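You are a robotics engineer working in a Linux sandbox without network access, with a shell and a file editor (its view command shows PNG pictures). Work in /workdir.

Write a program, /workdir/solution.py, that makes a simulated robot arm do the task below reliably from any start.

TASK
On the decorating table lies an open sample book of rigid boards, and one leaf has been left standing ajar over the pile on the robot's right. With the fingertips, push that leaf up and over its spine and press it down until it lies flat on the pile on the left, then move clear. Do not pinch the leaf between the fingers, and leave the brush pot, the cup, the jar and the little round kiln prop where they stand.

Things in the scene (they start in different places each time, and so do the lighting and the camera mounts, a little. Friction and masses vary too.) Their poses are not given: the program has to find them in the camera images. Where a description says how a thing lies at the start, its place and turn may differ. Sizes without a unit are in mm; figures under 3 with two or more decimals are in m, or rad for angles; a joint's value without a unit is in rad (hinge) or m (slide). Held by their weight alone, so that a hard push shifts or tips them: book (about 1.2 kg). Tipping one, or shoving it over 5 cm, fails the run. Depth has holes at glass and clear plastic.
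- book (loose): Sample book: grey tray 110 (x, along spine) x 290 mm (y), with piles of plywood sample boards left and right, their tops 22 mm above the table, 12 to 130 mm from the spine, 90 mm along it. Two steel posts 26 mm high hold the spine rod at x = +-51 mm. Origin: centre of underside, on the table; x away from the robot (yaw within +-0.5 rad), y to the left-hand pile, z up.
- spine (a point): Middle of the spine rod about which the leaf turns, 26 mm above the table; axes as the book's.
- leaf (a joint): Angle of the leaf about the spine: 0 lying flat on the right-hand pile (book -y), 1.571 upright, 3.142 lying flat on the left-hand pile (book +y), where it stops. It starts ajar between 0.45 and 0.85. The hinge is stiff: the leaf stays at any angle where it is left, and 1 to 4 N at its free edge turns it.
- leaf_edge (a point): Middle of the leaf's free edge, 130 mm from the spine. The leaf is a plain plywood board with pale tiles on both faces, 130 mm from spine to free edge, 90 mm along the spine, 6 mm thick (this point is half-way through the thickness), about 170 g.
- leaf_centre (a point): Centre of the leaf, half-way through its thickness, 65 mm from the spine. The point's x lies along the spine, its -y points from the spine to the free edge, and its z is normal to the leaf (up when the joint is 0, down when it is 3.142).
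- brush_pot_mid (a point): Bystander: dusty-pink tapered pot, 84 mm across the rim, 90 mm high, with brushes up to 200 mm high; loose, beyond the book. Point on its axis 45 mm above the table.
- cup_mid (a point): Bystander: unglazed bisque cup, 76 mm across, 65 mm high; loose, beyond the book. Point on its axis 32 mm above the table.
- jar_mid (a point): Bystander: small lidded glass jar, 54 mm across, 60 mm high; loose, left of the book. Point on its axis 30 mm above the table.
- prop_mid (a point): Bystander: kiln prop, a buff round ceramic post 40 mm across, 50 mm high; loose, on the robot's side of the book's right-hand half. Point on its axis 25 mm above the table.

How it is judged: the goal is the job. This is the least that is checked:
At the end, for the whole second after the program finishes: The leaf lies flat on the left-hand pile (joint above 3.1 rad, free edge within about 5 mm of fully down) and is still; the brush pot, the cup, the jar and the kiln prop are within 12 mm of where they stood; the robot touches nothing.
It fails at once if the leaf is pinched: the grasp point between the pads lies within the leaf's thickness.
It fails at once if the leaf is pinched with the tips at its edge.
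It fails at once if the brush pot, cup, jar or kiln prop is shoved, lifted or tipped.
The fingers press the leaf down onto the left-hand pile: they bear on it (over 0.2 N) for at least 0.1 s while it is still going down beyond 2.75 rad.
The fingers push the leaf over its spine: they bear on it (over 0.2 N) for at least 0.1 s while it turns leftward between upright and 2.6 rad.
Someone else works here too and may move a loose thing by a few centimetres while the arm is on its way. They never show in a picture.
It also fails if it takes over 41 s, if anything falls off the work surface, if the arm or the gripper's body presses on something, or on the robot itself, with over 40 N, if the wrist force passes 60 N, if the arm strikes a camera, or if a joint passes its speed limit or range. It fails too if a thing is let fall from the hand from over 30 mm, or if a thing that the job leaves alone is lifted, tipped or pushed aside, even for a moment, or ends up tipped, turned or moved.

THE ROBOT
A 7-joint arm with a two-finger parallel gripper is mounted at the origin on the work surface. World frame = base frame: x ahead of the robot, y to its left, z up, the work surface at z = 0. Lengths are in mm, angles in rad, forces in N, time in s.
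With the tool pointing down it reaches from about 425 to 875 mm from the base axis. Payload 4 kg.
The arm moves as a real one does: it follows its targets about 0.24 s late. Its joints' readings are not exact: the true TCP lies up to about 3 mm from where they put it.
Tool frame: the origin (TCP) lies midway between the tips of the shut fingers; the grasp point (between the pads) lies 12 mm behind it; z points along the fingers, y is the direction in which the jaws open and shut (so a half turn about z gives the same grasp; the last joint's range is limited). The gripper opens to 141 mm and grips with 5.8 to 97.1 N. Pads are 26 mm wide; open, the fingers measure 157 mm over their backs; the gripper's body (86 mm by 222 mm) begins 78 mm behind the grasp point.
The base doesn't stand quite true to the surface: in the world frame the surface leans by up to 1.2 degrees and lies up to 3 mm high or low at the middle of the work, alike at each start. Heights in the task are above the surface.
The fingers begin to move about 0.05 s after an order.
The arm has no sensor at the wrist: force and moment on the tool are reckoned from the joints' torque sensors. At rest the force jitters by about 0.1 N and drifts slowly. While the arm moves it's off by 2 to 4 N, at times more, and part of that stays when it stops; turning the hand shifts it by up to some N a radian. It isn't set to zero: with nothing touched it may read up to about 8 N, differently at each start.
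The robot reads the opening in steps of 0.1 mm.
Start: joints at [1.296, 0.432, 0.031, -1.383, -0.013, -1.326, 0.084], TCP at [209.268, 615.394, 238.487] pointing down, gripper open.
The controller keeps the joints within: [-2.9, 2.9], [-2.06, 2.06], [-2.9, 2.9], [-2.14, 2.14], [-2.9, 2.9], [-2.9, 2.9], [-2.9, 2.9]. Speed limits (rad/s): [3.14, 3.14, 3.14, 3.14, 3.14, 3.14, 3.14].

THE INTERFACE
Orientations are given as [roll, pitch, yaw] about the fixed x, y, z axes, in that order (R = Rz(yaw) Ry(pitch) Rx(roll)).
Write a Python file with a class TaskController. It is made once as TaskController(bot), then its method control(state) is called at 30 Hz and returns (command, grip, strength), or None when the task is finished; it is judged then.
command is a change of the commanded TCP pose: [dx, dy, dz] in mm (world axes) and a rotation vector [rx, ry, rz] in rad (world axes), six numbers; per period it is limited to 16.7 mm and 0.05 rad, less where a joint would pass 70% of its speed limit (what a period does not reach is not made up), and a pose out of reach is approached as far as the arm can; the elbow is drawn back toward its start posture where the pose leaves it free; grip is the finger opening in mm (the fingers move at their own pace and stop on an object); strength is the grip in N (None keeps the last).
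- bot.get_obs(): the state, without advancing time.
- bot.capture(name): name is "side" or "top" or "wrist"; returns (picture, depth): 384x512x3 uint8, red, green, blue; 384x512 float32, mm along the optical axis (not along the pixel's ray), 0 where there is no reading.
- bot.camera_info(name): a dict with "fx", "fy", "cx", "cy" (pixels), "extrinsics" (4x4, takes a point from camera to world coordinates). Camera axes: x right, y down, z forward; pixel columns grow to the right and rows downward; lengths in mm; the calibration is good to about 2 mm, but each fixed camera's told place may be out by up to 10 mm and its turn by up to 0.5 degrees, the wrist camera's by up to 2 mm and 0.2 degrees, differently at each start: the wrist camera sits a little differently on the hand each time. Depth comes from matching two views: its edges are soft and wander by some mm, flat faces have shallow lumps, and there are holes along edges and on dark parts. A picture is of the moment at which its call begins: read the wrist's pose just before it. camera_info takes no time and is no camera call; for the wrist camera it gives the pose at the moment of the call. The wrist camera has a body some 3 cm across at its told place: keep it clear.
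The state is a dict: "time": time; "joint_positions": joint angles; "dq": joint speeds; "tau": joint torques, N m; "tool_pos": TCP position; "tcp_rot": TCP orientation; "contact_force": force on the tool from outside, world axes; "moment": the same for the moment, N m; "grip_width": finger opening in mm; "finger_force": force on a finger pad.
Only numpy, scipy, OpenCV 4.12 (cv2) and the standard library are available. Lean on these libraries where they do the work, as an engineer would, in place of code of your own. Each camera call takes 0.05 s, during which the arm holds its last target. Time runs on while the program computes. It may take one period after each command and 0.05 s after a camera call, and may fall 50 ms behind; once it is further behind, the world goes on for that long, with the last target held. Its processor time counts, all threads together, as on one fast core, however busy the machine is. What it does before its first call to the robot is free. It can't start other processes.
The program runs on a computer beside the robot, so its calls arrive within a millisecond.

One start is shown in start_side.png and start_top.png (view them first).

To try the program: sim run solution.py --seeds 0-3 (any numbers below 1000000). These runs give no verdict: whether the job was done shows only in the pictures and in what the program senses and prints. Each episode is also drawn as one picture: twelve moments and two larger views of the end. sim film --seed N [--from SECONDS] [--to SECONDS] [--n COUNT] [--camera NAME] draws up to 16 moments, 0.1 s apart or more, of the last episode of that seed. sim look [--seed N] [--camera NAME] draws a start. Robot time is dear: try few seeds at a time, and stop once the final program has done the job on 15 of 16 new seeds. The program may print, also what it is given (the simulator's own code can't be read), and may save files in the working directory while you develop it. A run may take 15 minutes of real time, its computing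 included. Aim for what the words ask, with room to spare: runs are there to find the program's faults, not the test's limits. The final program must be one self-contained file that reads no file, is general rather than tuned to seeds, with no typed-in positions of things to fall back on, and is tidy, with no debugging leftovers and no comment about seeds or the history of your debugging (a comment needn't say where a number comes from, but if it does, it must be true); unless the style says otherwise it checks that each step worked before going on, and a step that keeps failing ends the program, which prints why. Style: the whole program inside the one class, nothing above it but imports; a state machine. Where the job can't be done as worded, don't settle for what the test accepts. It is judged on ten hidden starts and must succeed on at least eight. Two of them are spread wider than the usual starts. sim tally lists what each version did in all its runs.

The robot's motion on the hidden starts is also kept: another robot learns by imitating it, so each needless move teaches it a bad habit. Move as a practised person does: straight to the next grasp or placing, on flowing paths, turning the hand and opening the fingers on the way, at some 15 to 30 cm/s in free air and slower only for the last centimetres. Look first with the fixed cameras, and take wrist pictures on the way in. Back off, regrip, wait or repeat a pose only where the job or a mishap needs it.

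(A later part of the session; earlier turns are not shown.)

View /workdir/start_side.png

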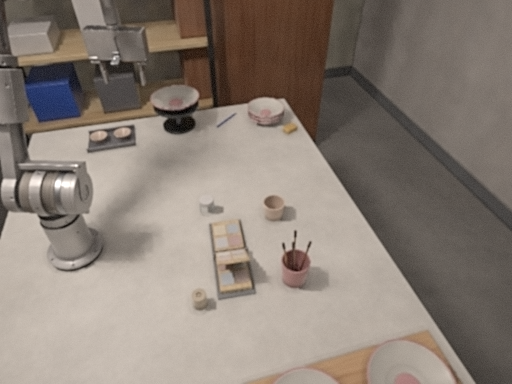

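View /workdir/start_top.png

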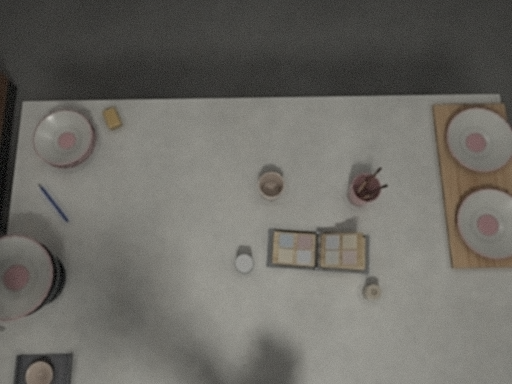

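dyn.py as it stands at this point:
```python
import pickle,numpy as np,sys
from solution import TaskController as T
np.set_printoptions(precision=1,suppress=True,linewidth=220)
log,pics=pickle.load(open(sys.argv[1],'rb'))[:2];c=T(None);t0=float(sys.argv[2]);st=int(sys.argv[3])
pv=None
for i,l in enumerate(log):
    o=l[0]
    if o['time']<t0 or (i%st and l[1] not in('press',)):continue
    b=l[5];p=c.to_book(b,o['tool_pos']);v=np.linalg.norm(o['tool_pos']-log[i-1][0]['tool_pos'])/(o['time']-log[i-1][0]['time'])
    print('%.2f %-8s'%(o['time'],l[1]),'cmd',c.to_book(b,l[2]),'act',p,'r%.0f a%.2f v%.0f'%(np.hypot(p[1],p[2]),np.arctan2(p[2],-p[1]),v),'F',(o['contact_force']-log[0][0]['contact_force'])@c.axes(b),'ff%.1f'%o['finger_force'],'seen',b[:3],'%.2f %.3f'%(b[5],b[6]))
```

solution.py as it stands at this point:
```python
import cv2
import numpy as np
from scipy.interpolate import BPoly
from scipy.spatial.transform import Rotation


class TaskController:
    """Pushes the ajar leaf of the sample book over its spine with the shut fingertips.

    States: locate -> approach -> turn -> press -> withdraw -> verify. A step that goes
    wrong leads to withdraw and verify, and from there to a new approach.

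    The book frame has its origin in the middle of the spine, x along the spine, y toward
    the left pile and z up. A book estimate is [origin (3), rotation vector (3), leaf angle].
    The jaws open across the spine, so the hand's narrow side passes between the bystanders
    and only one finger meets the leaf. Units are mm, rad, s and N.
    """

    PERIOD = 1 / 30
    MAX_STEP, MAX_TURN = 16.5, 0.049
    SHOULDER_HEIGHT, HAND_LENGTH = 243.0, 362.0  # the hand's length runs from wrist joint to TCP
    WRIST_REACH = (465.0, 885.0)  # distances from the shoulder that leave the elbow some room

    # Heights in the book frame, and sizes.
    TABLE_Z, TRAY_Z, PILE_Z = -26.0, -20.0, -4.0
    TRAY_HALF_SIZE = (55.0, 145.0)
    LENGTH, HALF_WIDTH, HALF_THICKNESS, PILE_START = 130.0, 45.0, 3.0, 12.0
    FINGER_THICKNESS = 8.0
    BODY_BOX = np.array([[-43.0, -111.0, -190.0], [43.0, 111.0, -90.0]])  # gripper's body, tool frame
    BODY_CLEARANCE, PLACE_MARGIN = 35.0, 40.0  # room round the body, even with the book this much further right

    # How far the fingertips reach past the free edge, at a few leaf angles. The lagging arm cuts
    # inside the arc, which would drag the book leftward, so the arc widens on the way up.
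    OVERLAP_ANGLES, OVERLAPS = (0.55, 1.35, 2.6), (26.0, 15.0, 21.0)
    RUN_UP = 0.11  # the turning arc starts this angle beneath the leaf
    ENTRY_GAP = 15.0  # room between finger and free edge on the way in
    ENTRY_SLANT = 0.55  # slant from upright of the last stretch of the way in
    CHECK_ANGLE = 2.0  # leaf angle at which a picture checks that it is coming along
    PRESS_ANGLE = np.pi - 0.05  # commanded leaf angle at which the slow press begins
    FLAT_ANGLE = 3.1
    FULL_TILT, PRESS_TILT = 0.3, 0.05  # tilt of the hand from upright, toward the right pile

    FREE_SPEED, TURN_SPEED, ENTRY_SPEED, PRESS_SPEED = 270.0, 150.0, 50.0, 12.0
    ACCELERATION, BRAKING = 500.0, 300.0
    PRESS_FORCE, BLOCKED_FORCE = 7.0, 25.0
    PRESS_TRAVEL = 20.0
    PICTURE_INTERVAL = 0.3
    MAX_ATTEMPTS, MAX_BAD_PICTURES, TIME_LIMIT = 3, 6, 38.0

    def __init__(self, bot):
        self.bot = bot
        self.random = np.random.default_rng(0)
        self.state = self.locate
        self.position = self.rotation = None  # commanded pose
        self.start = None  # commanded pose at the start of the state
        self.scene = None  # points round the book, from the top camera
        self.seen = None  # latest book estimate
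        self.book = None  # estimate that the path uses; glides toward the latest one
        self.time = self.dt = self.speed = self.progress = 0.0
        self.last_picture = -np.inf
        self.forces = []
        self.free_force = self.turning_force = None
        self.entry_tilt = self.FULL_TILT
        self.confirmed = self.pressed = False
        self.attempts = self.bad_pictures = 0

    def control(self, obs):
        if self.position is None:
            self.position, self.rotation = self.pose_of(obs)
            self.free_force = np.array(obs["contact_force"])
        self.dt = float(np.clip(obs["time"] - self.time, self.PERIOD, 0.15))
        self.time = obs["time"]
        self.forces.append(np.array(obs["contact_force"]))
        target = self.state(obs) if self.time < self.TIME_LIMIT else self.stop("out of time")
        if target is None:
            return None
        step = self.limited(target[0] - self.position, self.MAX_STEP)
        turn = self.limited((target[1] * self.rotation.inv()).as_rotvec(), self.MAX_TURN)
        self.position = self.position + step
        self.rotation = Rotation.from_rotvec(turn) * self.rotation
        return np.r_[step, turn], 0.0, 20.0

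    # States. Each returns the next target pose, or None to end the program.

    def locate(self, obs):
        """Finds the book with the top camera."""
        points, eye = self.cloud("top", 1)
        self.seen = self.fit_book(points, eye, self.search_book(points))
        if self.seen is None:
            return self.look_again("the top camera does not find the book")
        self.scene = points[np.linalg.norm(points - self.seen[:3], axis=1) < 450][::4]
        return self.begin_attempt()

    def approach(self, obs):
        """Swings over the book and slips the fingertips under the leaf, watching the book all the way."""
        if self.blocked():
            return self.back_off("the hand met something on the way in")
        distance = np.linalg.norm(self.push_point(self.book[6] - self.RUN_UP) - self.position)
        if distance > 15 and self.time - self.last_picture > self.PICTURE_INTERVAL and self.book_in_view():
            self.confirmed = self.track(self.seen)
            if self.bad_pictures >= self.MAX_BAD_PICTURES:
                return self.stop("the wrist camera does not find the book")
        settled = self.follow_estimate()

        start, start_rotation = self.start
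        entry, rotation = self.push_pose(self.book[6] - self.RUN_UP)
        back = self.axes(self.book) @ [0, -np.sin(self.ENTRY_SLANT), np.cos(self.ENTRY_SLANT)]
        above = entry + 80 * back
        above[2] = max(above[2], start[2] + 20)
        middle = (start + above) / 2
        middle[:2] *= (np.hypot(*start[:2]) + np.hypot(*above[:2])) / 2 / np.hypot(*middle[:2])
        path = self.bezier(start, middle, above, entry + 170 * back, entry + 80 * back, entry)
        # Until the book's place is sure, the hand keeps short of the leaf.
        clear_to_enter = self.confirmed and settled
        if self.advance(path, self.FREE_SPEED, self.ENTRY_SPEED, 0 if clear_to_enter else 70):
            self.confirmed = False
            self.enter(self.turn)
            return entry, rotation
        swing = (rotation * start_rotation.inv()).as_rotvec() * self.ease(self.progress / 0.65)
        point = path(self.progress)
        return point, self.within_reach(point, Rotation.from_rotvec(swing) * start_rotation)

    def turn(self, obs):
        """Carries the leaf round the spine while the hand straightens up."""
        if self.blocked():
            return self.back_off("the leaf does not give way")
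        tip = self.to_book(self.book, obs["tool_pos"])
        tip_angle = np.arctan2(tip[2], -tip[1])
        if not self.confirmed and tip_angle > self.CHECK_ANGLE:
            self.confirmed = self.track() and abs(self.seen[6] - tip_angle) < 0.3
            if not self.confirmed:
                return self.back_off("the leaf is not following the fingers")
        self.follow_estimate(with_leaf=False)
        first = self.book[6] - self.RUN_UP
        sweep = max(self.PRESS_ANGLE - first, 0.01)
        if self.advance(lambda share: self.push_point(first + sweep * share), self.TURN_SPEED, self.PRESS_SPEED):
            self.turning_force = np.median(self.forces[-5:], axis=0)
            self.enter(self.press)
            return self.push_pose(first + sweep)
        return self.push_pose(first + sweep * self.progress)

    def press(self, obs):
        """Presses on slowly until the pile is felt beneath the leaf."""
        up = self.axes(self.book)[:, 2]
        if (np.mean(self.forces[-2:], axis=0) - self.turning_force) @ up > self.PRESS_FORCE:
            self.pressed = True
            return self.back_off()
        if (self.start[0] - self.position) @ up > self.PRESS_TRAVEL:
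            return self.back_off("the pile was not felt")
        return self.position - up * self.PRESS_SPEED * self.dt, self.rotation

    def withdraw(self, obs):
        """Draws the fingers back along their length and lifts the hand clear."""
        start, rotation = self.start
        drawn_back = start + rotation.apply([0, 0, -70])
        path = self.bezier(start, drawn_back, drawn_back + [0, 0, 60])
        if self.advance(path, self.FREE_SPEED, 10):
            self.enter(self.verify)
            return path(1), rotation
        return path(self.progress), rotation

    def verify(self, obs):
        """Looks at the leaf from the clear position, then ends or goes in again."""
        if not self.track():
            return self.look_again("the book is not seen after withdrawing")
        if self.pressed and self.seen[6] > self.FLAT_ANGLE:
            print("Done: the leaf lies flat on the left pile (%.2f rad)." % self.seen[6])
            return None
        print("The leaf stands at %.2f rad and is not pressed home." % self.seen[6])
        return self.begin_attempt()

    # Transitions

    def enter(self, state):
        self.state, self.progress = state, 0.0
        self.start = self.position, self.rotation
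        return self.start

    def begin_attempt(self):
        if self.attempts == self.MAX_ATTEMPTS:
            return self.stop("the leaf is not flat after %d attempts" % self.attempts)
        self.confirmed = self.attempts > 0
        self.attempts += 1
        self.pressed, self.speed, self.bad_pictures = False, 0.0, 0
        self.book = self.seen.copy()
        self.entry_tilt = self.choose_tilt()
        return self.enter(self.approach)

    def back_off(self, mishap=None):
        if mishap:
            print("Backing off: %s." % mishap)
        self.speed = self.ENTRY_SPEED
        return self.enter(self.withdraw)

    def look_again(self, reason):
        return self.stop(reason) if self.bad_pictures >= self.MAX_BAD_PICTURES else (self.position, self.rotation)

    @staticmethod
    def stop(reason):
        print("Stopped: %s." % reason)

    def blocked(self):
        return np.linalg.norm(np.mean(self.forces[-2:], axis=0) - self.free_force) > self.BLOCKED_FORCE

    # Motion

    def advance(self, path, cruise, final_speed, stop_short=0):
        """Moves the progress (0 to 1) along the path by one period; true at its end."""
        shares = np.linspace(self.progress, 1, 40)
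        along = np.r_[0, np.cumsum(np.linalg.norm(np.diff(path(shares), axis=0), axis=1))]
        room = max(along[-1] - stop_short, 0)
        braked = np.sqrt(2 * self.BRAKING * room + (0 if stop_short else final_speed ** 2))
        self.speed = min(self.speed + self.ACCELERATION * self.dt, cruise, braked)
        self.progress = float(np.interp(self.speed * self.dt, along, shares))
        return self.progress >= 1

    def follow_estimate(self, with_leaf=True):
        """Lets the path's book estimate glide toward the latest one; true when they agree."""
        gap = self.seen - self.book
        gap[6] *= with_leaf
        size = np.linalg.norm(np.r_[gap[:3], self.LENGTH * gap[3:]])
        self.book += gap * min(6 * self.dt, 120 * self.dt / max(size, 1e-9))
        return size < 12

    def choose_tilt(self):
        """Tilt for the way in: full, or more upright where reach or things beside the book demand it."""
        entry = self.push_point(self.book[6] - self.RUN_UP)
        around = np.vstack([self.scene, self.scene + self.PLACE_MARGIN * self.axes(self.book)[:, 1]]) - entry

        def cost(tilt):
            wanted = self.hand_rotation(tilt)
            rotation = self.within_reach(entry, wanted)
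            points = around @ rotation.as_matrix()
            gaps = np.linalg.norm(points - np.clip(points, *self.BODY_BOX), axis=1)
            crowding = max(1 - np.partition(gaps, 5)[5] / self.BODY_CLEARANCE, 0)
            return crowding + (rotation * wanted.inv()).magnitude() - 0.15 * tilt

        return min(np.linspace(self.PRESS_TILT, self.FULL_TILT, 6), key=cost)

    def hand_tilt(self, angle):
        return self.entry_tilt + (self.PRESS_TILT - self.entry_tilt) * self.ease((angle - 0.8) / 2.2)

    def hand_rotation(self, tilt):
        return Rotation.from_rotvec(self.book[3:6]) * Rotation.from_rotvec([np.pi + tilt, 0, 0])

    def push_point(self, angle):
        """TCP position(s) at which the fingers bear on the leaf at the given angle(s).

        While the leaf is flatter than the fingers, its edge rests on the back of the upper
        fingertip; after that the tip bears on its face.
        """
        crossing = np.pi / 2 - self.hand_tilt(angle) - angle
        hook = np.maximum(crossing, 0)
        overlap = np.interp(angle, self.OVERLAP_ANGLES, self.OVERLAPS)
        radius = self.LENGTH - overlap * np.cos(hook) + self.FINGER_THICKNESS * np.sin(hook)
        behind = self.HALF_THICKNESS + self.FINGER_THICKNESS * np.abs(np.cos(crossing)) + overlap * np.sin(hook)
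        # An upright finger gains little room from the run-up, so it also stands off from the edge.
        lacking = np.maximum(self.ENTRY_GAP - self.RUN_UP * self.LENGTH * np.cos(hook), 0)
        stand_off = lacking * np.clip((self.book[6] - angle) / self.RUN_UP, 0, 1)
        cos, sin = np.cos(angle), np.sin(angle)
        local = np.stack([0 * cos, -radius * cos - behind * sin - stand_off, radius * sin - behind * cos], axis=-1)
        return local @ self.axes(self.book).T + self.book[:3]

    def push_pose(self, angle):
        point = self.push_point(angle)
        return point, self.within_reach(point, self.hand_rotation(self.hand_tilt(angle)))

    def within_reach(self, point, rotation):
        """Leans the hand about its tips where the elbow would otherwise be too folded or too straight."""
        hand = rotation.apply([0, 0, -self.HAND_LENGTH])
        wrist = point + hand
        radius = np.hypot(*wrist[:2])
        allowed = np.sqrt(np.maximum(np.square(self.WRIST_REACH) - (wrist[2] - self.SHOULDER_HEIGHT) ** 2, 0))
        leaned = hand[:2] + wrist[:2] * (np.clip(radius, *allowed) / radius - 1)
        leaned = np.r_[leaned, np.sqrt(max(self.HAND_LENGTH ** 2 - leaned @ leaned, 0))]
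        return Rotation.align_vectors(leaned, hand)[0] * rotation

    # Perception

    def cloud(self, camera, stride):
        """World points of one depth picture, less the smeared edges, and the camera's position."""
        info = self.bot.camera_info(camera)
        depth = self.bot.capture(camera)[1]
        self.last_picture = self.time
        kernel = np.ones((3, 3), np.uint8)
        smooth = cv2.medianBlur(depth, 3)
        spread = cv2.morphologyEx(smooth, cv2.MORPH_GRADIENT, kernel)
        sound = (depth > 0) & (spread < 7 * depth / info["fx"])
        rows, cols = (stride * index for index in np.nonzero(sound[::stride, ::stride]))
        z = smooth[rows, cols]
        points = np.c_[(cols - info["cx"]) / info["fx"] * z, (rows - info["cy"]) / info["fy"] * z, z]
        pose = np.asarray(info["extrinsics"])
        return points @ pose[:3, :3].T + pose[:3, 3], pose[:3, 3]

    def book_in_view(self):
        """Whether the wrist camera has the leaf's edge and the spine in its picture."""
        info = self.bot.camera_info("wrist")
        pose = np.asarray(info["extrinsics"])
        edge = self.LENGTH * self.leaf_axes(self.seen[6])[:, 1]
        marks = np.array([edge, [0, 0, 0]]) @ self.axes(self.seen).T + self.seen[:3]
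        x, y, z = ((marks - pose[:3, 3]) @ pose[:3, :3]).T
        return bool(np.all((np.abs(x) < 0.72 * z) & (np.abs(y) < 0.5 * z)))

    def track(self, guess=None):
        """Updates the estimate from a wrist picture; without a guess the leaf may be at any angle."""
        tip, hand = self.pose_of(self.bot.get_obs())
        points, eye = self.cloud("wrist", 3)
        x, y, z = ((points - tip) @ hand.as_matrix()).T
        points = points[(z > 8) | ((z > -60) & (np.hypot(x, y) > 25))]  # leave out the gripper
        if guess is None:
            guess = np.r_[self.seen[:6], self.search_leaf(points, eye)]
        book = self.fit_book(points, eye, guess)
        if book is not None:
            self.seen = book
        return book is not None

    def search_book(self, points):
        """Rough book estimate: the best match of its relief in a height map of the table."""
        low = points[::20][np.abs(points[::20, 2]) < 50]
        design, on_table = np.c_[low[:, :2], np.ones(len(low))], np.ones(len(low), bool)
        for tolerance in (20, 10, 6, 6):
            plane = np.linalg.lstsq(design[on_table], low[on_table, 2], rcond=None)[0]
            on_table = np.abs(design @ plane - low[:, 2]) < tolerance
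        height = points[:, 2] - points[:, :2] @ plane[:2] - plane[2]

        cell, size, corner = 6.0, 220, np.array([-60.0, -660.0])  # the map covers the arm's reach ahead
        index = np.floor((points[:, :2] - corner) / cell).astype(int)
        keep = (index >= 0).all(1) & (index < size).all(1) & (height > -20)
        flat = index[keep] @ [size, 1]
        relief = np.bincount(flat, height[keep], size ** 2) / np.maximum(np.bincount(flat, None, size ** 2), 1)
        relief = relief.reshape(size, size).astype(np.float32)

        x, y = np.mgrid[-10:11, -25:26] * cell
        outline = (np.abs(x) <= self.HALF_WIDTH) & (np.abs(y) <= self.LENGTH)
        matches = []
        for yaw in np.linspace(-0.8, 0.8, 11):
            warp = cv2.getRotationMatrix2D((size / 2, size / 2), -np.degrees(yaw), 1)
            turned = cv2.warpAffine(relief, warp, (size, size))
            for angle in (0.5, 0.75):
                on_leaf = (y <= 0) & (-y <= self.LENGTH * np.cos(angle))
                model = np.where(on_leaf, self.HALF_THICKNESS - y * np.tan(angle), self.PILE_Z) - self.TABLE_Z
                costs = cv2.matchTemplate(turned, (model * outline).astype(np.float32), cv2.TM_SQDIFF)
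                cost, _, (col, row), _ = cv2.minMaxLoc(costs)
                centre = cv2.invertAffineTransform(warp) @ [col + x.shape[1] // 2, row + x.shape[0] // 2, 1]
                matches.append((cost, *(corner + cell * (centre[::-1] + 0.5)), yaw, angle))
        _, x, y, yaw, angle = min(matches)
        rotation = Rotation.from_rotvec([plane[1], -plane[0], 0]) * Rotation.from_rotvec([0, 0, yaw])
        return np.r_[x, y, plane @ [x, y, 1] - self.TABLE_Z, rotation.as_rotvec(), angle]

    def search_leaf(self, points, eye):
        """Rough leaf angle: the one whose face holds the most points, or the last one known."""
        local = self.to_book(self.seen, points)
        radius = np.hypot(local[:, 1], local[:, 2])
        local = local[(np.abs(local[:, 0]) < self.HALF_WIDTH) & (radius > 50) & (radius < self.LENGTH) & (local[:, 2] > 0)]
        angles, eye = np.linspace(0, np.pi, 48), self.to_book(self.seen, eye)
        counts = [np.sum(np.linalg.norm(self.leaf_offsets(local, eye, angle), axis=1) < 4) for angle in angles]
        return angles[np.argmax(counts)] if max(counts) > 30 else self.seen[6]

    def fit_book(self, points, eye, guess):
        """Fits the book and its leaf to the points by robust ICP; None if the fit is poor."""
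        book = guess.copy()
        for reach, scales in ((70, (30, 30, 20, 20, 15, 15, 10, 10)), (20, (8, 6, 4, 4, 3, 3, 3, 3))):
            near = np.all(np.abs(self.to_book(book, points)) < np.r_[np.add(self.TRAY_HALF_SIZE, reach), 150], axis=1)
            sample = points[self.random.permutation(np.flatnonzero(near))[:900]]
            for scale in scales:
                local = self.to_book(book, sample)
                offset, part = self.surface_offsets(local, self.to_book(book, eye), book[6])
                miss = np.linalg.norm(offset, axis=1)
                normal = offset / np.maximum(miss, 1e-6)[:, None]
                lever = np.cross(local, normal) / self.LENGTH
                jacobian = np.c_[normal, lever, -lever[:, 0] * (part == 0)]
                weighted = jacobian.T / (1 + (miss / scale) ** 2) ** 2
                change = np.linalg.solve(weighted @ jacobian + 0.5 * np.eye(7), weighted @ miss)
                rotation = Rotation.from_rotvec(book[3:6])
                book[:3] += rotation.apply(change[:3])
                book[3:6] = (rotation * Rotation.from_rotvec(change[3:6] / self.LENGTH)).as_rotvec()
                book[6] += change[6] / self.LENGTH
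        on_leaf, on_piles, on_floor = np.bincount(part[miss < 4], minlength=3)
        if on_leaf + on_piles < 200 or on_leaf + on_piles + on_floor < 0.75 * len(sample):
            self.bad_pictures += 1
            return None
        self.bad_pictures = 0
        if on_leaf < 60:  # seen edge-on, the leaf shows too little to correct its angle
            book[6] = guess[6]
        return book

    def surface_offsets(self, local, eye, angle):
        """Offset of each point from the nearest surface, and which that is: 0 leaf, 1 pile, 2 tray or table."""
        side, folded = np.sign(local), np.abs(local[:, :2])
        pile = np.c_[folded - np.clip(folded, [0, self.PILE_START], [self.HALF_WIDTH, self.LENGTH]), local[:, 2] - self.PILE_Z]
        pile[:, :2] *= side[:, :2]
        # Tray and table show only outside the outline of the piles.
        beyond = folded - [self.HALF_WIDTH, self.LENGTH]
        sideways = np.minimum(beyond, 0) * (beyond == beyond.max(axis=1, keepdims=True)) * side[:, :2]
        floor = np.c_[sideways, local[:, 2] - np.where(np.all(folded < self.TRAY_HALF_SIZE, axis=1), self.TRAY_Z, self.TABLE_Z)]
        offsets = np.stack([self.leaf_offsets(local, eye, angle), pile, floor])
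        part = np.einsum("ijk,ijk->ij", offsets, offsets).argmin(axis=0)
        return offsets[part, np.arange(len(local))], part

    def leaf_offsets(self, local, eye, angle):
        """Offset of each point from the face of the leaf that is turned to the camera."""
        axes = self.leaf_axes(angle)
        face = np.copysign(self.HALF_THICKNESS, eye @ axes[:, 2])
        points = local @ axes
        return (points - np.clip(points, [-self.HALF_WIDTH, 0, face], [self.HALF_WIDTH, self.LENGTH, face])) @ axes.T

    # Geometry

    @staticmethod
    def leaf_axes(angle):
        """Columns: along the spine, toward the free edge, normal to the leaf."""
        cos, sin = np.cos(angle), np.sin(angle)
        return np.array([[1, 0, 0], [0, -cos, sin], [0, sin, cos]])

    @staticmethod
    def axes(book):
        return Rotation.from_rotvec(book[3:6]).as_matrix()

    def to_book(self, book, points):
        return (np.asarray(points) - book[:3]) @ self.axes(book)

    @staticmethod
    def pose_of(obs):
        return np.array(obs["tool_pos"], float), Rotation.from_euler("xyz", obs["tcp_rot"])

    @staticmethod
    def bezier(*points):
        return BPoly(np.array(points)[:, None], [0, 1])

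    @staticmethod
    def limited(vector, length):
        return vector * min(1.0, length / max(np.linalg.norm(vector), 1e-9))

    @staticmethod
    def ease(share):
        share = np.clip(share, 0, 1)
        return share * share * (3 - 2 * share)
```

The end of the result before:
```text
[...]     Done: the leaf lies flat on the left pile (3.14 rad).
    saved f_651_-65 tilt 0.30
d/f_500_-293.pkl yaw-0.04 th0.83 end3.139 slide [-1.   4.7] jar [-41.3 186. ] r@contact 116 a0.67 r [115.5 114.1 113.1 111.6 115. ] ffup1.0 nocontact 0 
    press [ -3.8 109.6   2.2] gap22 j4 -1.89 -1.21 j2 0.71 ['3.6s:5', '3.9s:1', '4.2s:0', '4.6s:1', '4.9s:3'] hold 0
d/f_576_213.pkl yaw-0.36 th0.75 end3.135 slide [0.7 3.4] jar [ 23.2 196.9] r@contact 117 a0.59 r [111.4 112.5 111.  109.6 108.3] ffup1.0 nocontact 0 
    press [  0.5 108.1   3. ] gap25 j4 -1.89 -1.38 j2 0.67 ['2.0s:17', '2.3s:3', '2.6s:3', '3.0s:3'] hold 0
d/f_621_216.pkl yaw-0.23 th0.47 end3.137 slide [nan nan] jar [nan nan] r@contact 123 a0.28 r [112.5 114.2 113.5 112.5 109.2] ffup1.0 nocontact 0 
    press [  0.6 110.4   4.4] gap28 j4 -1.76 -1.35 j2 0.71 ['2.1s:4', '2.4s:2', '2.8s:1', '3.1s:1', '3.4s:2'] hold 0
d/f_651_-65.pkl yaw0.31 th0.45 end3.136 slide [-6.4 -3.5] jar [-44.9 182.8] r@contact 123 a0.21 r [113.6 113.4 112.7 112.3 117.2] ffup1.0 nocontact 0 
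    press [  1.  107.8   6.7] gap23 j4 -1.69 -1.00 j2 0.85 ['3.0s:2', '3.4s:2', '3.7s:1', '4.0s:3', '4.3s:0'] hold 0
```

```bash
cd /workdir; sed -i 's/FLAT_ANGLE = 3.1$/FLAT_ANGLE = 3.12/' solution.py
mk(){ (cat solution.py; sed "s/TAG/$1/" harness.txt; cat) > dev.py; sim run dev.py --seeds $2 | grep -v -e '^1 run' -e printed; }
late(){ cat <<E
_L = TaskController
class TaskController(_L):
    moved = False
    def cloud(s, cam, stride):
        p, e = super().cloud(cam, stride)
        if s.book is not None and np.linalg.norm(s.bot.get_obs()['tool_pos'] - s.push_point(s.book[6])) < 120: s.moved = True
        d = 0 if s.moved else np.array($1)
        return p + d, e + d
E
}
late "[20,35,0]" | mk g1 3
late "[-30,-30,0]" | mk g2 9
mk g3 6 <<'E'
_L = TaskController
class TaskController(_L):
    def push_point(s, a):
        p = super().push_point(a)
        return p + (np.array([0, 0, 45]) if s.attempts == 1 else 0)
E
mk g4 12 <<'E'
_L = TaskController
class TaskController(_L):
    def begin_attempt(s):
        s.PRESS_ANGLE, s.PRESS_TRAVEL = (2.7, 2) if s.attempts == 0 else (_Base.PRESS_ANGLE, _Base.PRESS_TRAVEL)
        return super().begin_attempt()
E
python3 dyn.py d/g1_* 3.6 3 | head -24 | cut -c1-160;  python3 dyn.py d/g2_* 3.3 3 | head -24| cut -c1-160; python3 dyn.py d/g4_* 7 6 | grep -v press | cut -c1-160
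```

```text
seed 3: ran (10.54 s, 0.12 s of it while the program computed)
  peaks (forces smoothed over 0.04 s; joint_speed as a share of its limit): {'wrist_N': 16.3, 'joint_speed': 0.19}
    Done: the leaf lies flat on the left pile (3.14 rad).
    saved g1_581_-79 tilt 0.30
seed 3 drawn, picture: /workdir/pics/film_39_3.png
seed 9: ran (10.42 s)
  peaks (forces smoothed over 0.04 s; joint_speed as a share of its limit): {'wrist_N': 15.18, 'joint_speed': 0.18}
    Done: the leaf lies flat on the left pile (3.14 rad).
    saved g2_672_15 tilt 0.30
seed 9 drawn, picture: /workdir/pics/film_40_9.png
seed 6: ran (14.2 s)
  peaks (forces smoothed over 0.04 s; joint_speed as a share of its limit): {'wrist_N': 14.26, 'joint_speed': 0.22}
    Backing off: the leaf is not following the fingers.
    The leaf stands at 0.85 rad and is not pressed home.
    Done: the leaf lies flat on the left pile (3.14 rad).
    saved g3_602_-53 tilt 0.30
seed 6 drawn, picture: /workdir/pics/film_41_6.png
seed 12: ran (12.9 s, 0.05 s of it while the program computed)
  peaks (forces smoothed over 0.04 s; joint_speed as a share of its limit): {'wrist_N': 3.26, 'joint_speed': 0.19}
    Backing off: the pile was not felt.
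    The leaf stands at 2.68 rad and is not pressed home.
    Backing off: the leaf is not following the fingers.
    The leaf stands at 2.69 rad and is not pressed home.
    Backing off: the leaf is not following the fingers.
    The leaf stands at 2.68 rad and is not pressed home.
    Stopped: the leaf is not flat after 3 attempts.
    saved g4_595_156 tilt 0.30
seed 12 drawn, picture: /workdir/pics/film_42_12.png
3.62 approach cmd [  -3.7 -132.6  156.2] act [-11.  -64.5 187.1] r198 a1.24 v244 F [-0.2  1.2 -1.5] ff0.0 seen [602.8 -46.6  22. ] 0.08 0.486
3.77 approach cmd [  -0.8 -159.3  126.9] act [  -9.5 -106.2  173.7] r204 a1.02 v286 F [-1.3 -2.  -0.6] ff0.0 seen [602.8 -46.6  22. ] 0.08 0.486
3.88 approach cmd [  -0.2 -164.2  101.6] act [  -8.8 -130.1  161.8] r208 a0.89 v243 F [-0.3 -1.3  0.1] ff0.0 seen [602.8 -46.6  22. ] 0.08 0.486
4.03 approach cmd [  17.6 -139.1   83.6] act [  20.3 -122.7  131.3] r180 a0.82 v269 F [-1.5 -1.2 -1.5] ff0.0 seen [580.9 -81.5  22.4] 0.06 0.489
4.12 approach cmd [  10.  -147.5   80.1] act [  23.  -130.8  113.7] r173 a0.72 v170 F [ 0.1 -2.9 -1.2] ff0.0 seen [580.9 -81.5  22.4] 0.06 0.489
4.22 approach cmd [   5.2 -153.3   79.3] act [  21.8 -133.1   99. ] r166 a0.64 v137 F [-0.7 -1.4 -1.2] ff0.0 seen [580.9 -81.5  22.4] 0.06 0.489
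4.38 approach cmd [   1.4 -153.8   69.8] act [  12.4 -143.    86.3] r167 a0.54 v134 F [-0.4 -1.1 -0.6] ff0.0 seen [581.7 -81.8  22.8] 0.06 0.493
4.47 approach cmd [   0.7 -149.6   58.6] act [   6.7 -151.8   81.6] r172 a0.49 v112 F [ 0.3 -0.7  0.1] ff0.0 seen [581.7 -81.8  22.8] 0.06 0.493
4.58 approach cmd [  -0.7 -143.1   44.4] act [   0.2 -157.2   74.1] r174 a0.44 v82 F [-0.6 -1.4  0.1] ff0.0 seen [582.8 -81.3  23. ] 0.07 0.488
4.72 approach cmd [  -0.2 -133.5   27.4] act [   0.2 -149.9   59.9] r161 a0.38 v108 F [-0.  -1.8  0.5] ff0.0 seen [582.8 -81.3  23. ] 0.07 0.488
4.83 approach cmd [  -0.1 -129.2   20.1] act [   0.1 -144.8   48.4] r153 a0.32 v139 F [-1.2 -1.4 -0.1] ff0.0 seen [582.8 -81.3  23. ] 0.07 0.488
4.92 turn     cmd [  -0.1 -126.3   19.7] act [  -0.2 -138.4   36.7] r143 a0.26 v128 F [-0.2 -2.9 -1.3] ff0.0 seen [582.8 -81.3  23. ] 0.07 0.488
5.03 turn     cmd [  -0.  -119.3   27.5] act [   0.5 -131.6   27.8] r134 a0.21 v103 F [ 0.5 -2.6 -1.5] ff0.0 seen [582.8 -81.3  23. ] 0.07 0.488
5.12 turn     cmd [  -0.  -111.4   40. ] act [   0.4 -126.4   23.2] r129 a0.18 v54 F [ 0.6 -2.7 -1.3] ff0.0 seen [582.8 -81.3  23. ] 0.07 0.488
5.22 turn     cmd [  -0.  -104.    53.1] act [  -1.7 -122.7   24.3] r125 a0.20 v61 F [-0.1 -1.5 -3.8] ff0.0 seen [582.8 -81.3  23. ] 0.07 0.488
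5.33 turn     cmd [ -0.  -95.3  65.3] act [  -1.  -119.5   33. ] r124 a0.27 v105 F [ 0.4 -3.2 -4.6] ff0.9 seen [582.8 -81.3  23. ] 0.07 0.488
5.42 turn     cmd [ -0.  -85.3  76.6] act [  -2.1 -115.6   44.5] r124 a0.37 v134 F [-0.5 -4.8 -4.6] ff1.0 seen [582.8 -81.3  23. ] 0.07 0.488
5.53 turn     cmd [ -0.  -74.3  86.8] act [  -1.6 -105.6   56.9] r120 a0.49 v164 F [-0.1 -3.4 -4.1] ff1.0 seen [582.8 -81.3  23. ] 0.07 0.488
5.62 turn     cmd [ -0.  -62.3  95.8] act [ -0.9 -94.3  68.6] r117 a0.63 v160 F [-1.  -3.6 -3.9] ff0.9 seen [582.8 -81.3  23. ] 0.07 0.488
5.72 turn     cmd [ -0.  -49.3 103.4] act [ -0.6 -83.   79.4] r115 a0.76 v155 F [-0.9 -4.7 -2.9] ff0.9 seen [582.8 -81.3  23. ] 0.07 0.488
5.83 turn     cmd [ -0.  -35.7 109.9] act [ -0.2 -71.1  89.1] r114 a0.90 v154 F [-0.5 -3.6 -4.5] ff0.9 seen [582.8 -81.3  23. ] 0.07 0.488
5.92 turn     cmd [ -0.  -21.  112.9] act [ -0.3 -58.1  97.7] r114 a1.03 v159 F [-0.2 -3.4 -3.7] ff0.9 seen [582.8 -81.3  23. ] 0.07 0.488
6.03 turn     cmd [ -0.   -6.1 114.1] act [ -0.8 -44.5 104.7] r114 a1.17 v148 F [-0.9 -3.  -4.3] ff0.9 seen [582.8 -81.3  23. ] 0.07 0.488
6.12 turn     cmd [ -0.    8.9 113.3] act [ -1.  -30.6 109.5] r114 a1.30 v146 F [-1.3 -4.2 -3.8] ff1.1 seen [582.8 -81.3  23. ] 0.07 0.488
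3.35 approach cmd [  3.5 -64.5 193.2] act [  2.7   1.7 208.1] r208 a1.58 v312 F [-1.4 -0.1 -1.4] ff0.0 seen [641.7 -16.4  26.8] 0.28 0.734
3.45 approach cmd [  3.2 -96.6 183.8] act [  0.2 -27.9 204.4] r206 a1.43 v298 F [-2.9 -1.1 -1.4] ff0.0 seen [641.7 -16.4  26.8] 0.28 0.734
3.55 approach cmd [   2.7 -121.2  172.2] act [  1.8 -51.7 199.2] r206 a1.32 v232 F [-1.1  0.4 -2.1] ff0.0 seen [641.7 -16.4  26.8] 0.28 0.734
3.70 approach cmd [  -0.  -146.1  141.9] act [ -2.3 -90.2 187.3] r208 a1.12 v292 F [-1.5 -1.8 -2. ] ff0.0 seen [646.2 -15.2  26.8] 0.27 0.733
3.80 approach cmd [  -0.1 -146.   117.7] act [  -5.4 -117.6  177.4] r213 a0.99 v307 F [-0.7 -1.3  0.2] ff0.0 seen [646.2 -15.2  26.8] 0.27 0.733
3.90 approach cmd [ -33.1 -160.5  104.3] act [ -42.9 -156.6  159.1] r223 a0.79 v260 F [-2.5 -2.2 -0.6] ff0.0 seen [675.1  14.3  26.8] 0.27 0.730
4.05 approach cmd [ -17.2 -151.7  103.8] act [ -38.7 -165.   129.1] r210 a0.66 v181 F [-2.1 -0.7 -1.2] ff0.0 seen [675.1  14.3  26.8] 0.27 0.730
4.15 approach cmd [  -8.8 -147.   103.6] act [ -32.7 -161.6  116.7] r199 a0.63 v142 F [-2.7 -1.8 -2. ] ff0.0 seen [675.1  14.3  26.8] 0.27 0.730
4.30 approach cmd [  -1.6 -141.    96.1] act [ -17.6 -151.9  107. ] r186 a0.61 v112 F [-3.2 -1.2 -1.3] ff0.0 seen [672.7  14.2  26.6] 0.27 0.727
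4.40 approach cmd [  -0.8 -135.4   86.2] act [  -9.4 -146.1  104.7] r180 a0.62 v103 F [-4.1 -1.  -0.4] ff0.0 seen [672.7  14.2  26.6] 0.27 0.727
4.50 approach cmd [  -0.4 -127.7   72.8] act [  -2.6 -141.1  100.4] r173 a0.62 v80 F [-1.6 -1.2 -0.1] ff0.0 seen [672.7  14.2  26.6] 0.27 0.727
4.65 approach cmd [  -1.2 -117.3   56.2] act [  -3.9 -136.    87.5] r162 a0.57 v114 F [-2.3 -1.2 -1.1] ff0.0 seen [675.8  15.   26.6] 0.27 0.731
4.75 approach cmd [  -0.6 -112.8   49. ] act [  -3.3 -130.9   77.3] r152 a0.53 v124 F [-1.7 -2.  -0. ] ff0.0 seen [675.8  15.   26.6] 0.27 0.731
4.85 turn     cmd [  -0.3 -109.8   48.6] act [  -2.7 -124.5   65.7] r141 a0.49 v129 F [-2.  -1.7 -0.9] ff0.0 seen [675.8  15.   26.6] 0.27 0.731
4.95 turn     cmd [  -0.2 -102.8   56.2] act [  -1.7 -117.7   56.8] r131 a0.45 v103 F [-1.9 -2.  -1.9] ff0.0 seen [675.8  15.   26.6] 0.27 0.731
5.05 turn     cmd [ -0.1 -93.4  67.7] act [  -1.5 -112.8   52.1] r124 a0.43 v60 F [-2.  -1.7 -2.1] ff0.0 seen [675.8  15.   26.6] 0.27 0.731
5.15 turn     cmd [ -0.  -83.2  78.7] act [  -2.7 -107.3   52.2] r119 a0.45 v67 F [-3.1 -2.  -3.2] ff0.0 seen [675.8  15.   26.6] 0.27 0.731
5.25 turn     cmd [ -0.  -72.   88.7] act [  -2.  -102.2   60.5] r119 a0.53 v110 F [-2.4 -1.4 -2.8] ff0.0 seen [675.8  15.   26.6] 0.27 0.731
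5.35 turn     cmd [ -0.  -59.7  97.4] act [ -2.7 -97.5  70.4] r120 a0.63 v132 F [-1.8 -4.2 -5.1] ff0.9 seen [675.8  15.   26.6] 0.27 0.731
5.45 turn     cmd [ -0.  -46.6 104.7] act [ -2.4 -85.2  81.3] r118 a0.76 v170 F [-3.4 -4.8 -3.1] ff1.2 seen [675.8  15.   26.6] 0.27 0.731
5.55 turn     cmd [ -0.  -32.8 110.6] act [ -1.6 -70.8  90.9] r115 a0.91 v175 F [-2.9 -4.4 -2.8] ff1.1 seen [675.8  15.   26.6] 0.27 0.731
5.65 turn     cmd [ -0.  -18.1 113.3] act [ -1.6 -56.   99. ] r114 a1.06 v162 F [-2.8 -4.  -3.9] ff1.0 seen [675.8  15.   26.6] 0.27 0.731
5.75 turn     cmd [ -0.   -3.1 114.1] act [ -1.  -42.2 105.5] r114 a1.19 v151 F [-2.7 -3.  -4.2] ff1.0 seen [675.8  15.   26.6] 0.27 0.731
5.85 turn     cmd [ -0.   11.9 112.9] act [ -0.6 -27.6 109.8] r113 a1.32 v154 F [-4.8 -3.2 -3.6] ff1.1 seen [675.8  15.   26.6] 0.27 0.731
7.15 approach cmd [  1.5  71.4 189.1] act [  1.3  90.4 179.4] r201 a2.04 v44 F [-1.3  1.  -2.1] ff0.0 seen [595.4 156.7  23.6] -0.31 2.681
7.40 approach cmd [ -0.2  35.8 168.8] act [ -2.2  75.4 188.9] r203 a1.95 v129 F [-1.1  4.  -0.8] ff0.0 seen [596.7 156.3  23.6] -0.33 2.683
7.65 approach cmd [  0.8  58.4 113.8] act [  6.3  38.1 170.9] r175 a1.79 v121 F [-2.5 -1.   1.5] ff0.0 seen [594.2 157.3  23.6] -0.32 2.682
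7.90 approach cmd [ 0.  78.8 78.8] act [  3.1  53.8 125. ] r136 a1.98 v212 F [-0.8  1.   0.3] ff0.0 seen [594.8 157.1  23.8] -0.32 2.684
8.10 approach cmd [ 0.  87.7 64.4] act [ 1.6 70.1 94. ] r117 a2.21 v170 F [-1.1  1.1  0.4] ff0.0 seen [594.8 157.1  23.8] -0.32 2.684
8.35 withdraw cmd [-1.4 86.  89.7] act [-1.9 82.9 71.2] r109 a2.43 v35 F [-2.1  0.6 -0.9] ff0.0 seen [595.9 156.7  23.9] -0.32 2.682
8.55 withdraw cmd [ -1.2  84.  130.4] act [-4.  83.4 80.1] r116 a2.38 v122 F [-2.4  1.8 -1.4] ff0.0 seen [595.9 156.7  23.9] -0.32 2.682
8.75 withdraw cmd [ -0.9  83.2 164.4] act [ -1.1  83.  115.8] r142 a2.19 v188 F [-1.2  0.8 -1.3] ff0.0 seen [595.9 156.7  23.9] -0.32 2.682
8.95 withdraw cmd [ -0.6  83.1 186. ] act [  0.   81.5 150.4] r171 a2.07 v157 F [-1.2  1.8 -0.8] ff0.0 seen [595.9 156.7  23.9] -0.32 2.682
9.15 withdraw cmd [ -0.5  83.2 194.1] act [ -0.1  81.6 176.3] r194 a2.00 v107 F [-1.3  1.3 -0.1] ff0.0 seen [595.9 156.7  23.9] -0.32 2.682
9.40 approach cmd [  0.8  70.4 200.8] act [  0.4  81.9 191.4] r208 a1.98 v34 F [-1.4  1.1 -1.3] ff0.0 seen [595.4 156.5  23.7] -0.31 2.685
9.65 approach cmd [  0.4  35.  186. ] act [ -0.1  73.2 202.1] r215 a1.92 v64 F [-1.1  2.6  0.5] ff0.0 seen [595.1 157.   23.7] -0.32 2.684
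9.90 approach cmd [ -1.2  51.  129.1] act [  1.   39.3 183.4] r188 a1.78 v197 F [-0.1 -0.3  1.2] ff0.0 seen [597.2 156.1  23.8] -0.33 2.685
10.10 approach cmd [-0.3 70.3 93.2] act [  2.4  43.  148.8] r155 a1.85 v234 F [-0.8  1.2  0.1] ff0.0 seen [597.2 156.1  23.8] -0.33 2.685
10.35 approach cmd [ 0.5 85.5 67.8] act [  6.8  61.4 104.4] r121 a2.10 v174 F [-1.3 -0.4  1.1] ff0.0 seen [594.5 157.2  23.9] -0.32 2.684
10.60 withdraw cmd [-2.3 86.8 79.7] act [-2.3 82.5 73.8] r111 a2.41 v102 F [-1.   1.2  0.3] ff0.0 seen [596.7 156.2  23.9] -0.32 2.683
10.80 withdraw cmd [ -2.2  84.8 116.3] act [-5.9 85.1 73.2] r112 a2.43 v50 F [-0.7  0.7 -2.7] ff0.0 seen [596.7 156.2  23.9] -0.32 2.683
11.00 withdraw cmd [ -2.   83.6 154.5] act [ -1.1  81.5 103.2] r131 a2.24 v192 F [-0.8  0.4 -1.7] ff0.0 seen [596.7 156.2  23.9] -0.32 2.683
11.20 withdraw cmd [ -1.7  83.3 180.2] act [ -0.6  81.3 139.6] r161 a2.10 v172 F [-0.2  0.3 -1.6] ff0.0 seen [596.7 156.2  23.9] -0.32 2.683
11.40 withdraw cmd [ -1.6  83.4 193.2] act [ -0.6  81.1 168.8] r187 a2.02 v127 F [-1.1  1.   0.8] ff0.0 seen [596.7 156.2  23.9] -0.32 2.683
Exception ignored on flushing sys.stdout:
BrokenPipeError: [Errno 32] Broken pipe
Exception ignored on flushing sys.stdout:
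BrokenPipeError: [Errno 32] Broken pipe
```

```bash
cd /workdir; python3 - <<'E'
s=open('solution.py').read()
def rep(a,b):
    global s
    assert s.count(a)==1,a
    s=s.replace(a,b)
rep("tip_angle > self.CHECK_ANGLE:","tip_angle > max(self.CHECK_ANGLE, self.book[6] + 0.4):")
rep("max(above[2], start[2] + 20)","max(above[2], start[2])")
rep("""    # How far the fingertips reach past""","""    # How far the fingertips reach past""")
rep("""        self.book = None  # estimate that the path uses; glides toward the latest one""","""        self.book = None  # estimate that the path uses; its leaf angle is the one before the push""")
rep("""    BODY_CLEARANCE, PLACE_MARGIN = 35.0, 40.0  # room round the body, even with the book this much further right
""","""    BODY_CLEARANCE = 35.0
    PLACE_MARGIN = 40.0  # the clearance should hold with the book moved this far to the right
""")
rep("""        cost(tilt):""".replace("        cost","        def cost"),"""        def cost(tilt):""")
rep("""        local = local[(np.abs(local[:, 0]) < self.HALF_WIDTH) & (radius > 50) & (radius < self.LENGTH) & (local[:, 2] > 0)]
""","""        swept = (np.abs(local[:, 0]) < self.HALF_WIDTH) & (radius > 50) & (radius < self.LENGTH) & (local[:, 2] > 0)
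        local = local[swept]
""")
rep("""            near = np.all(np.abs(self.to_book(book, points)) < np.r_[np.add(self.TRAY_HALF_SIZE, reach), 150], axis=1)
""","""            half_size = np.r_[np.add(self.TRAY_HALF_SIZE, reach), 150]
            near = np.all(np.abs(self.to_book(book, points)) < half_size, axis=1)
""")
rep("""        pile = np.c_[folded - np.clip(folded, [0, self.PILE_START], [self.HALF_WIDTH, self.LENGTH]), local[:, 2] - self.PILE_Z]
        pile[:, :2] *= side[:, :2]
""","""        on_pile = np.clip(folded, [0, self.PILE_START], [self.HALF_WIDTH, self.LENGTH])
        pile = np.c_[(folded - on_pile) * side, local[:, 2] - self.PILE_Z]
""")
rep("np.sign(local), np.abs","np.sign(local[:, :2]), np.abs")
rep("""keepdims=True)) * side[:, :2]
        floor = np.c_[sideways, local[:, 2] - np.where(np.all(folded < self.TRAY_HALF_SIZE, axis=1), self.TRAY_Z, self.TABLE_Z)]
""","""keepdims=True)) * side
        on_tray = np.all(folded < self.TRAY_HALF_SIZE, axis=1)
        floor = np.c_[sideways, local[:, 2] - np.where(on_tray, self.TRAY_Z, self.TABLE_Z)]
""")
open('solution.py','w').write(s)
E
mk(){ (cat solution.py; sed "s/TAG/$1/" harness.txt; cat) > dev.py; sim run dev.py --seeds $2 | grep -v -e '^1 run' -e printed; }
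mk g5 12 <<'E'
_L = TaskController
class TaskController(_L):
    def begin_attempt(s):
        s.PRESS_ANGLE, s.PRESS_TRAVEL = (2.7, 2) if s.attempts == 0 else (_Base.PRESS_ANGLE, _Base.PRESS_TRAVEL)
        return super().begin_attempt()
E
sed -n 1,290p solution.py; awk 'length>120' solution.py
```

```text
seed 12: ran (11.92 s)
  peaks (forces smoothed over 0.04 s; joint_speed as a share of its limit): {'wrist_N': 13.3, 'joint_speed': 0.19}
    Backing off: the pile was not felt.
    The leaf stands at 2.68 rad and is not pressed home.
    Done: the leaf lies flat on the left pile (3.14 rad).
    saved g5_597_156 tilt 0.30
seed 12 drawn, picture: /workdir/pics/film_43_12.png
import cv2
import numpy as np
from scipy.interpolate import BPoly
from scipy.spatial.transform import Rotation


class TaskController:
    """Pushes the ajar leaf of the sample book over its spine with the shut fingertips.

    States: locate -> approach -> turn -> press -> withdraw -> verify. A step that goes
    wrong leads to withdraw and verify, and from there to a new approach.

    The book frame has its origin in the middle of the spine, x along the spine, y toward
    the left pile and z up. A book estimate is [origin (3), rotation vector (3), leaf angle].
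    The jaws open across the spine, so the hand's narrow side passes between the bystanders
    and only one finger meets the leaf. Units are mm, rad, s and N.
    """

    PERIOD = 1 / 30
    MAX_STEP, MAX_TURN = 16.5, 0.049
    SHOULDER_HEIGHT, HAND_LENGTH = 243.0, 362.0  # the hand's length runs from wrist joint to TCP
    WRIST_REACH = (465.0, 885.0)  # distances from the shoulder that leave the elbow some room

    # Heights in the book frame, and sizes.
    TABLE_Z, TRAY_Z, PILE_Z = -26.0, -20.0, -4.0
    TRAY_HALF_SIZE = (55.0, 145.0)
    LENGTH, HALF_WIDTH, HALF_THICKNESS, PILE_START = 130.0, 45.0, 3.0, 12.0
    FINGER_THICKNESS = 8.0
    BODY_BOX = np.array([[-43.0, -111.0, -190.0], [43.0, 111.0, -90.0]])  # gripper's body, tool frame
    BODY_CLEARANCE = 35.0
    PLACE_MARGIN = 40.0  # the clearance should hold with the book moved this far to the right

    # How far the fingertips reach past the free edge, at a few leaf angles. The lagging arm cuts
    # inside the arc, which would drag the book leftward, so the arc widens on the way up.
    OVERLAP_ANGLES, OVERLAPS = (0.55, 1.35, 2.6), (26.0, 15.0, 21.0)
    RUN_UP = 0.11  # the turning arc starts this angle beneath the leaf
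    ENTRY_GAP = 15.0  # room between finger and free edge on the way in
    ENTRY_SLANT = 0.55  # slant from upright of the last stretch of the way in
    CHECK_ANGLE = 2.0  # leaf angle at which a picture checks that it is coming along
    PRESS_ANGLE = np.pi - 0.05  # commanded leaf angle at which the slow press begins
    FLAT_ANGLE = 3.12
    FULL_TILT, PRESS_TILT = 0.3, 0.05  # tilt of the hand from upright, toward the right pile

    FREE_SPEED, TURN_SPEED, ENTRY_SPEED, PRESS_SPEED = 270.0, 150.0, 50.0, 12.0
    ACCELERATION, BRAKING = 500.0, 300.0
    PRESS_FORCE, BLOCKED_FORCE = 7.0, 25.0
    PRESS_TRAVEL = 20.0
    PICTURE_INTERVAL = 0.3
    MAX_ATTEMPTS, MAX_BAD_PICTURES, TIME_LIMIT = 3, 6, 38.0

    def __init__(self, bot):
        self.bot = bot
        self.random = np.random.default_rng(0)
        self.state = self.locate
        self.position = self.rotation = None  # commanded pose
        self.start = None  # commanded pose at the start of the state
        self.scene = None  # points round the book, from the top camera
        self.seen = None  # latest book estimate
        self.book = None  # estimate that the path uses; its leaf angle is the one before the push
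        self.time = self.dt = self.speed = self.progress = 0.0
        self.last_picture = -np.inf
        self.forces = []
        self.free_force = self.turning_force = None
        self.entry_tilt = self.FULL_TILT
        self.confirmed = self.pressed = False
        self.attempts = self.bad_pictures = 0

    def control(self, obs):
        if self.position is None:
            self.position, self.rotation = self.pose_of(obs)
            self.free_force = np.array(obs["contact_force"])
        self.dt = float(np.clip(obs["time"] - self.time, self.PERIOD, 0.15))
        self.time = obs["time"]
        self.forces.append(np.array(obs["contact_force"]))
        target = self.state(obs) if self.time < self.TIME_LIMIT else self.stop("out of time")
        if target is None:
            return None
        step = self.limited(target[0] - self.position, self.MAX_STEP)
        turn = self.limited((target[1] * self.rotation.inv()).as_rotvec(), self.MAX_TURN)
        self.position = self.position + step
        self.rotation = Rotation.from_rotvec(turn) * self.rotation
        return np.r_[step, turn], 0.0, 20.0

    # States. Each returns the next target pose, or None to end the program.

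    def locate(self, obs):
        """Finds the book with the top camera."""
        points, eye = self.cloud("top", 1)
        self.seen = self.fit_book(points, eye, self.search_book(points))
        if self.seen is None:
            return self.look_again("the top camera does not find the book")
        self.scene = points[np.linalg.norm(points - self.seen[:3], axis=1) < 450][::4]
        return self.begin_attempt()

    def approach(self, obs):
        """Swings over the book and slips the fingertips under the leaf, watching the book all the way."""
        if self.blocked():
            return self.back_off("the hand met something on the way in")
        distance = np.linalg.norm(self.push_point(self.book[6] - self.RUN_UP) - self.position)
        if distance > 15 and self.time - self.last_picture > self.PICTURE_INTERVAL and self.book_in_view():
            self.confirmed = self.track(self.seen)
            if self.bad_pictures >= self.MAX_BAD_PICTURES:
                return self.stop("the wrist camera does not find the book")
        settled = self.follow_estimate()

        start, start_rotation = self.start
        entry, rotation = self.push_pose(self.book[6] - self.RUN_UP)
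        back = self.axes(self.book) @ [0, -np.sin(self.ENTRY_SLANT), np.cos(self.ENTRY_SLANT)]
        above = entry + 80 * back
        above[2] = max(above[2], start[2])
        middle = (start + above) / 2
        middle[:2] *= (np.hypot(*start[:2]) + np.hypot(*above[:2])) / 2 / np.hypot(*middle[:2])
        path = self.bezier(start, middle, above, entry + 170 * back, entry + 80 * back, entry)
        # Until the book's place is sure, the hand keeps short of the leaf.
        clear_to_enter = self.confirmed and settled
        if self.advance(path, self.FREE_SPEED, self.ENTRY_SPEED, 0 if clear_to_enter else 70):
            self.confirmed = False
            self.enter(self.turn)
            return entry, rotation
        swing = (rotation * start_rotation.inv()).as_rotvec() * self.ease(self.progress / 0.65)
        point = path(self.progress)
        return point, self.within_reach(point, Rotation.from_rotvec(swing) * start_rotation)

    def turn(self, obs):
        """Carries the leaf round the spine while the hand straightens up."""
        if self.blocked():
            return self.back_off("the leaf does not give way")
        tip = self.to_book(self.book, obs["tool_pos"])
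        tip_angle = np.arctan2(tip[2], -tip[1])
        if not self.confirmed and tip_angle > max(self.CHECK_ANGLE, self.book[6] + 0.4):
            self.confirmed = self.track() and abs(self.seen[6] - tip_angle) < 0.3
            if not self.confirmed:
                return self.back_off("the leaf is not following the fingers")
        self.follow_estimate(with_leaf=False)
        first = self.book[6] - self.RUN_UP
        sweep = max(self.PRESS_ANGLE - first, 0.01)
        if self.advance(lambda share: self.push_point(first + sweep * share), self.TURN_SPEED, self.PRESS_SPEED):
            self.turning_force = np.median(self.forces[-5:], axis=0)
            self.enter(self.press)
            return self.push_pose(first + sweep)
        return self.push_pose(first + sweep * self.progress)

    def press(self, obs):
        """Presses on slowly until the pile is felt beneath the leaf."""
        up = self.axes(self.book)[:, 2]
        if (np.mean(self.forces[-2:], axis=0) - self.turning_force) @ up > self.PRESS_FORCE:
            self.pressed = True
            return self.back_off()
        if (self.start[0] - self.position) @ up > self.PRESS_TRAVEL:
            return self.back_off("the pile was not felt")
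        return self.position - up * self.PRESS_SPEED * self.dt, self.rotation

    def withdraw(self, obs):
        """Draws the fingers back along their length and lifts the hand clear."""
        start, rotation = self.start
        drawn_back = start + rotation.apply([0, 0, -70])
        path = self.bezier(start, drawn_back, drawn_back + [0, 0, 60])
        if self.advance(path, self.FREE_SPEED, 10):
            self.enter(self.verify)
            return path(1), rotation
        return path(self.progress), rotation

    def verify(self, obs):
        """Looks at the leaf from the clear position, then ends or goes in again."""
        if not self.track():
            return self.look_again("the book is not seen after withdrawing")
        if self.pressed and self.seen[6] > self.FLAT_ANGLE:
            print("Done: the leaf lies flat on the left pile (%.2f rad)." % self.seen[6])
            return None
        print("The leaf stands at %.2f rad and is not pressed home." % self.seen[6])
        return self.begin_attempt()

    # Transitions

    def enter(self, state):
        self.state, self.progress = state, 0.0
        self.start = self.position, self.rotation
        return self.start

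    def begin_attempt(self):
        if self.attempts == self.MAX_ATTEMPTS:
            return self.stop("the leaf is not flat after %d attempts" % self.attempts)
        self.confirmed = self.attempts > 0
        self.attempts += 1
        self.pressed, self.speed, self.bad_pictures = False, 0.0, 0
        self.book = self.seen.copy()
        self.entry_tilt = self.choose_tilt()
        return self.enter(self.approach)

    def back_off(self, mishap=None):
        if mishap:
            print("Backing off: %s." % mishap)
        self.speed = self.ENTRY_SPEED
        return self.enter(self.withdraw)

    def look_again(self, reason):
        return self.stop(reason) if self.bad_pictures >= self.MAX_BAD_PICTURES else (self.position, self.rotation)

    @staticmethod
    def stop(reason):
        print("Stopped: %s." % reason)

    def blocked(self):
        return np.linalg.norm(np.mean(self.forces[-2:], axis=0) - self.free_force) > self.BLOCKED_FORCE

    # Motion

    def advance(self, path, cruise, final_speed, stop_short=0):
        """Moves the progress (0 to 1) along the path by one period; true at its end."""
        shares = np.linspace(self.progress, 1, 40)
        along = np.r_[0, np.cumsum(np.linalg.norm(np.diff(path(shares), axis=0), axis=1))]
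        room = max(along[-1] - stop_short, 0)
        braked = np.sqrt(2 * self.BRAKING * room + (0 if stop_short else final_speed ** 2))
        self.speed = min(self.speed + self.ACCELERATION * self.dt, cruise, braked)
        self.progress = float(np.interp(self.speed * self.dt, along, shares))
        return self.progress >= 1

    def follow_estimate(self, with_leaf=True):
        """Lets the path's book estimate glide toward the latest one; true when they agree."""
        gap = self.seen - self.book
        gap[6] *= with_leaf
        size = np.linalg.norm(np.r_[gap[:3], self.LENGTH * gap[3:]])
        self.book += gap * min(6 * self.dt, 120 * self.dt / max(size, 1e-9))
        return size < 12

    def choose_tilt(self):
        """Tilt for the way in: full, or more upright where reach or things beside the book demand it."""
        entry = self.push_point(self.book[6] - self.RUN_UP)
        around = np.vstack([self.scene, self.scene + self.PLACE_MARGIN * self.axes(self.book)[:, 1]]) - entry

        def cost(tilt):
            wanted = self.hand_rotation(tilt)
            rotation = self.within_reach(entry, wanted)
            points = around @ rotation.as_matrix()
            gaps = np.linalg.norm(points - np.clip(points, *self.BODY_BOX), axis=1)
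            crowding = max(1 - np.partition(gaps, 5)[5] / self.BODY_CLEARANCE, 0)
            return crowding + (rotation * wanted.inv()).magnitude() - 0.15 * tilt

        return min(np.linspace(self.PRESS_TILT, self.FULL_TILT, 6), key=cost)

    def hand_tilt(self, angle):
        return self.entry_tilt + (self.PRESS_TILT - self.entry_tilt) * self.ease((angle - 0.8) / 2.2)

    def hand_rotation(self, tilt):
        return Rotation.from_rotvec(self.book[3:6]) * Rotation.from_rotvec([np.pi + tilt, 0, 0])

    def push_point(self, angle):
        """TCP position(s) at which the fingers bear on the leaf at the given angle(s).

        While the leaf is flatter than the fingers, its edge rests on the back of the upper
        fingertip; after that the tip bears on its face.
        """
        crossing = np.pi / 2 - self.hand_tilt(angle) - angle
        hook = np.maximum(crossing, 0)
        overlap = np.interp(angle, self.OVERLAP_ANGLES, self.OVERLAPS)
        radius = self.LENGTH - overlap * np.cos(hook) + self.FINGER_THICKNESS * np.sin(hook)
        behind = self.HALF_THICKNESS + self.FINGER_THICKNESS * np.abs(np.cos(crossing)) + overlap * np.sin(hook)
        # An upright finger gains little room from the run-up, so it also stands off from the edge.
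        lacking = np.maximum(self.ENTRY_GAP - self.RUN_UP * self.LENGTH * np.cos(hook), 0)
        stand_off = lacking * np.clip((self.book[6] - angle) / self.RUN_UP, 0, 1)
        cos, sin = np.cos(angle), np.sin(angle)
        local = np.stack([0 * cos, -radius * cos - behind * sin - stand_off, radius * sin - behind * cos], axis=-1)
        return local @ self.axes(self.book).T + self.book[:3]

    def push_pose(self, angle):
        point = self.push_point(angle)
        return point, self.within_reach(point, self.hand_rotation(self.hand_tilt(angle)))

    def within_reach(self, point, rotation):
        """Leans the hand about its tips where the elbow would otherwise be too folded or too straight."""
        hand = rotation.apply([0, 0, -self.HAND_LENGTH])
        wrist = point + hand
        radius = np.hypot(*wrist[:2])
        allowed = np.sqrt(np.maximum(np.square(self.WRIST_REACH) - (wrist[2] - self.SHOULDER_HEIGHT) ** 2, 0))
        leaned = hand[:2] + wrist[:2] * (np.clip(radius, *allowed) / radius - 1)
        leaned = np.r_[leaned, np.sqrt(max(self.HAND_LENGTH ** 2 - leaned @ leaned, 0))]
        return Rotation.align_vectors(leaned, hand)[0] * rotation

    # Perception

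    def cloud(self, camera, stride):
        """World points of one depth picture, less the smeared edges, and the camera's position."""
        info = self.bot.camera_info(camera)
        depth = self.bot.capture(camera)[1]
        self.last_picture = self.time
        kernel = np.ones((3, 3), np.uint8)
        smooth = cv2.medianBlur(depth, 3)
        spread = cv2.morphologyEx(smooth, cv2.MORPH_GRADIENT, kernel)
        sound = (depth > 0) & (spread < 7 * depth / info["fx"])
        rows, cols = (stride * index for index in np.nonzero(sound[::stride, ::stride]))
```

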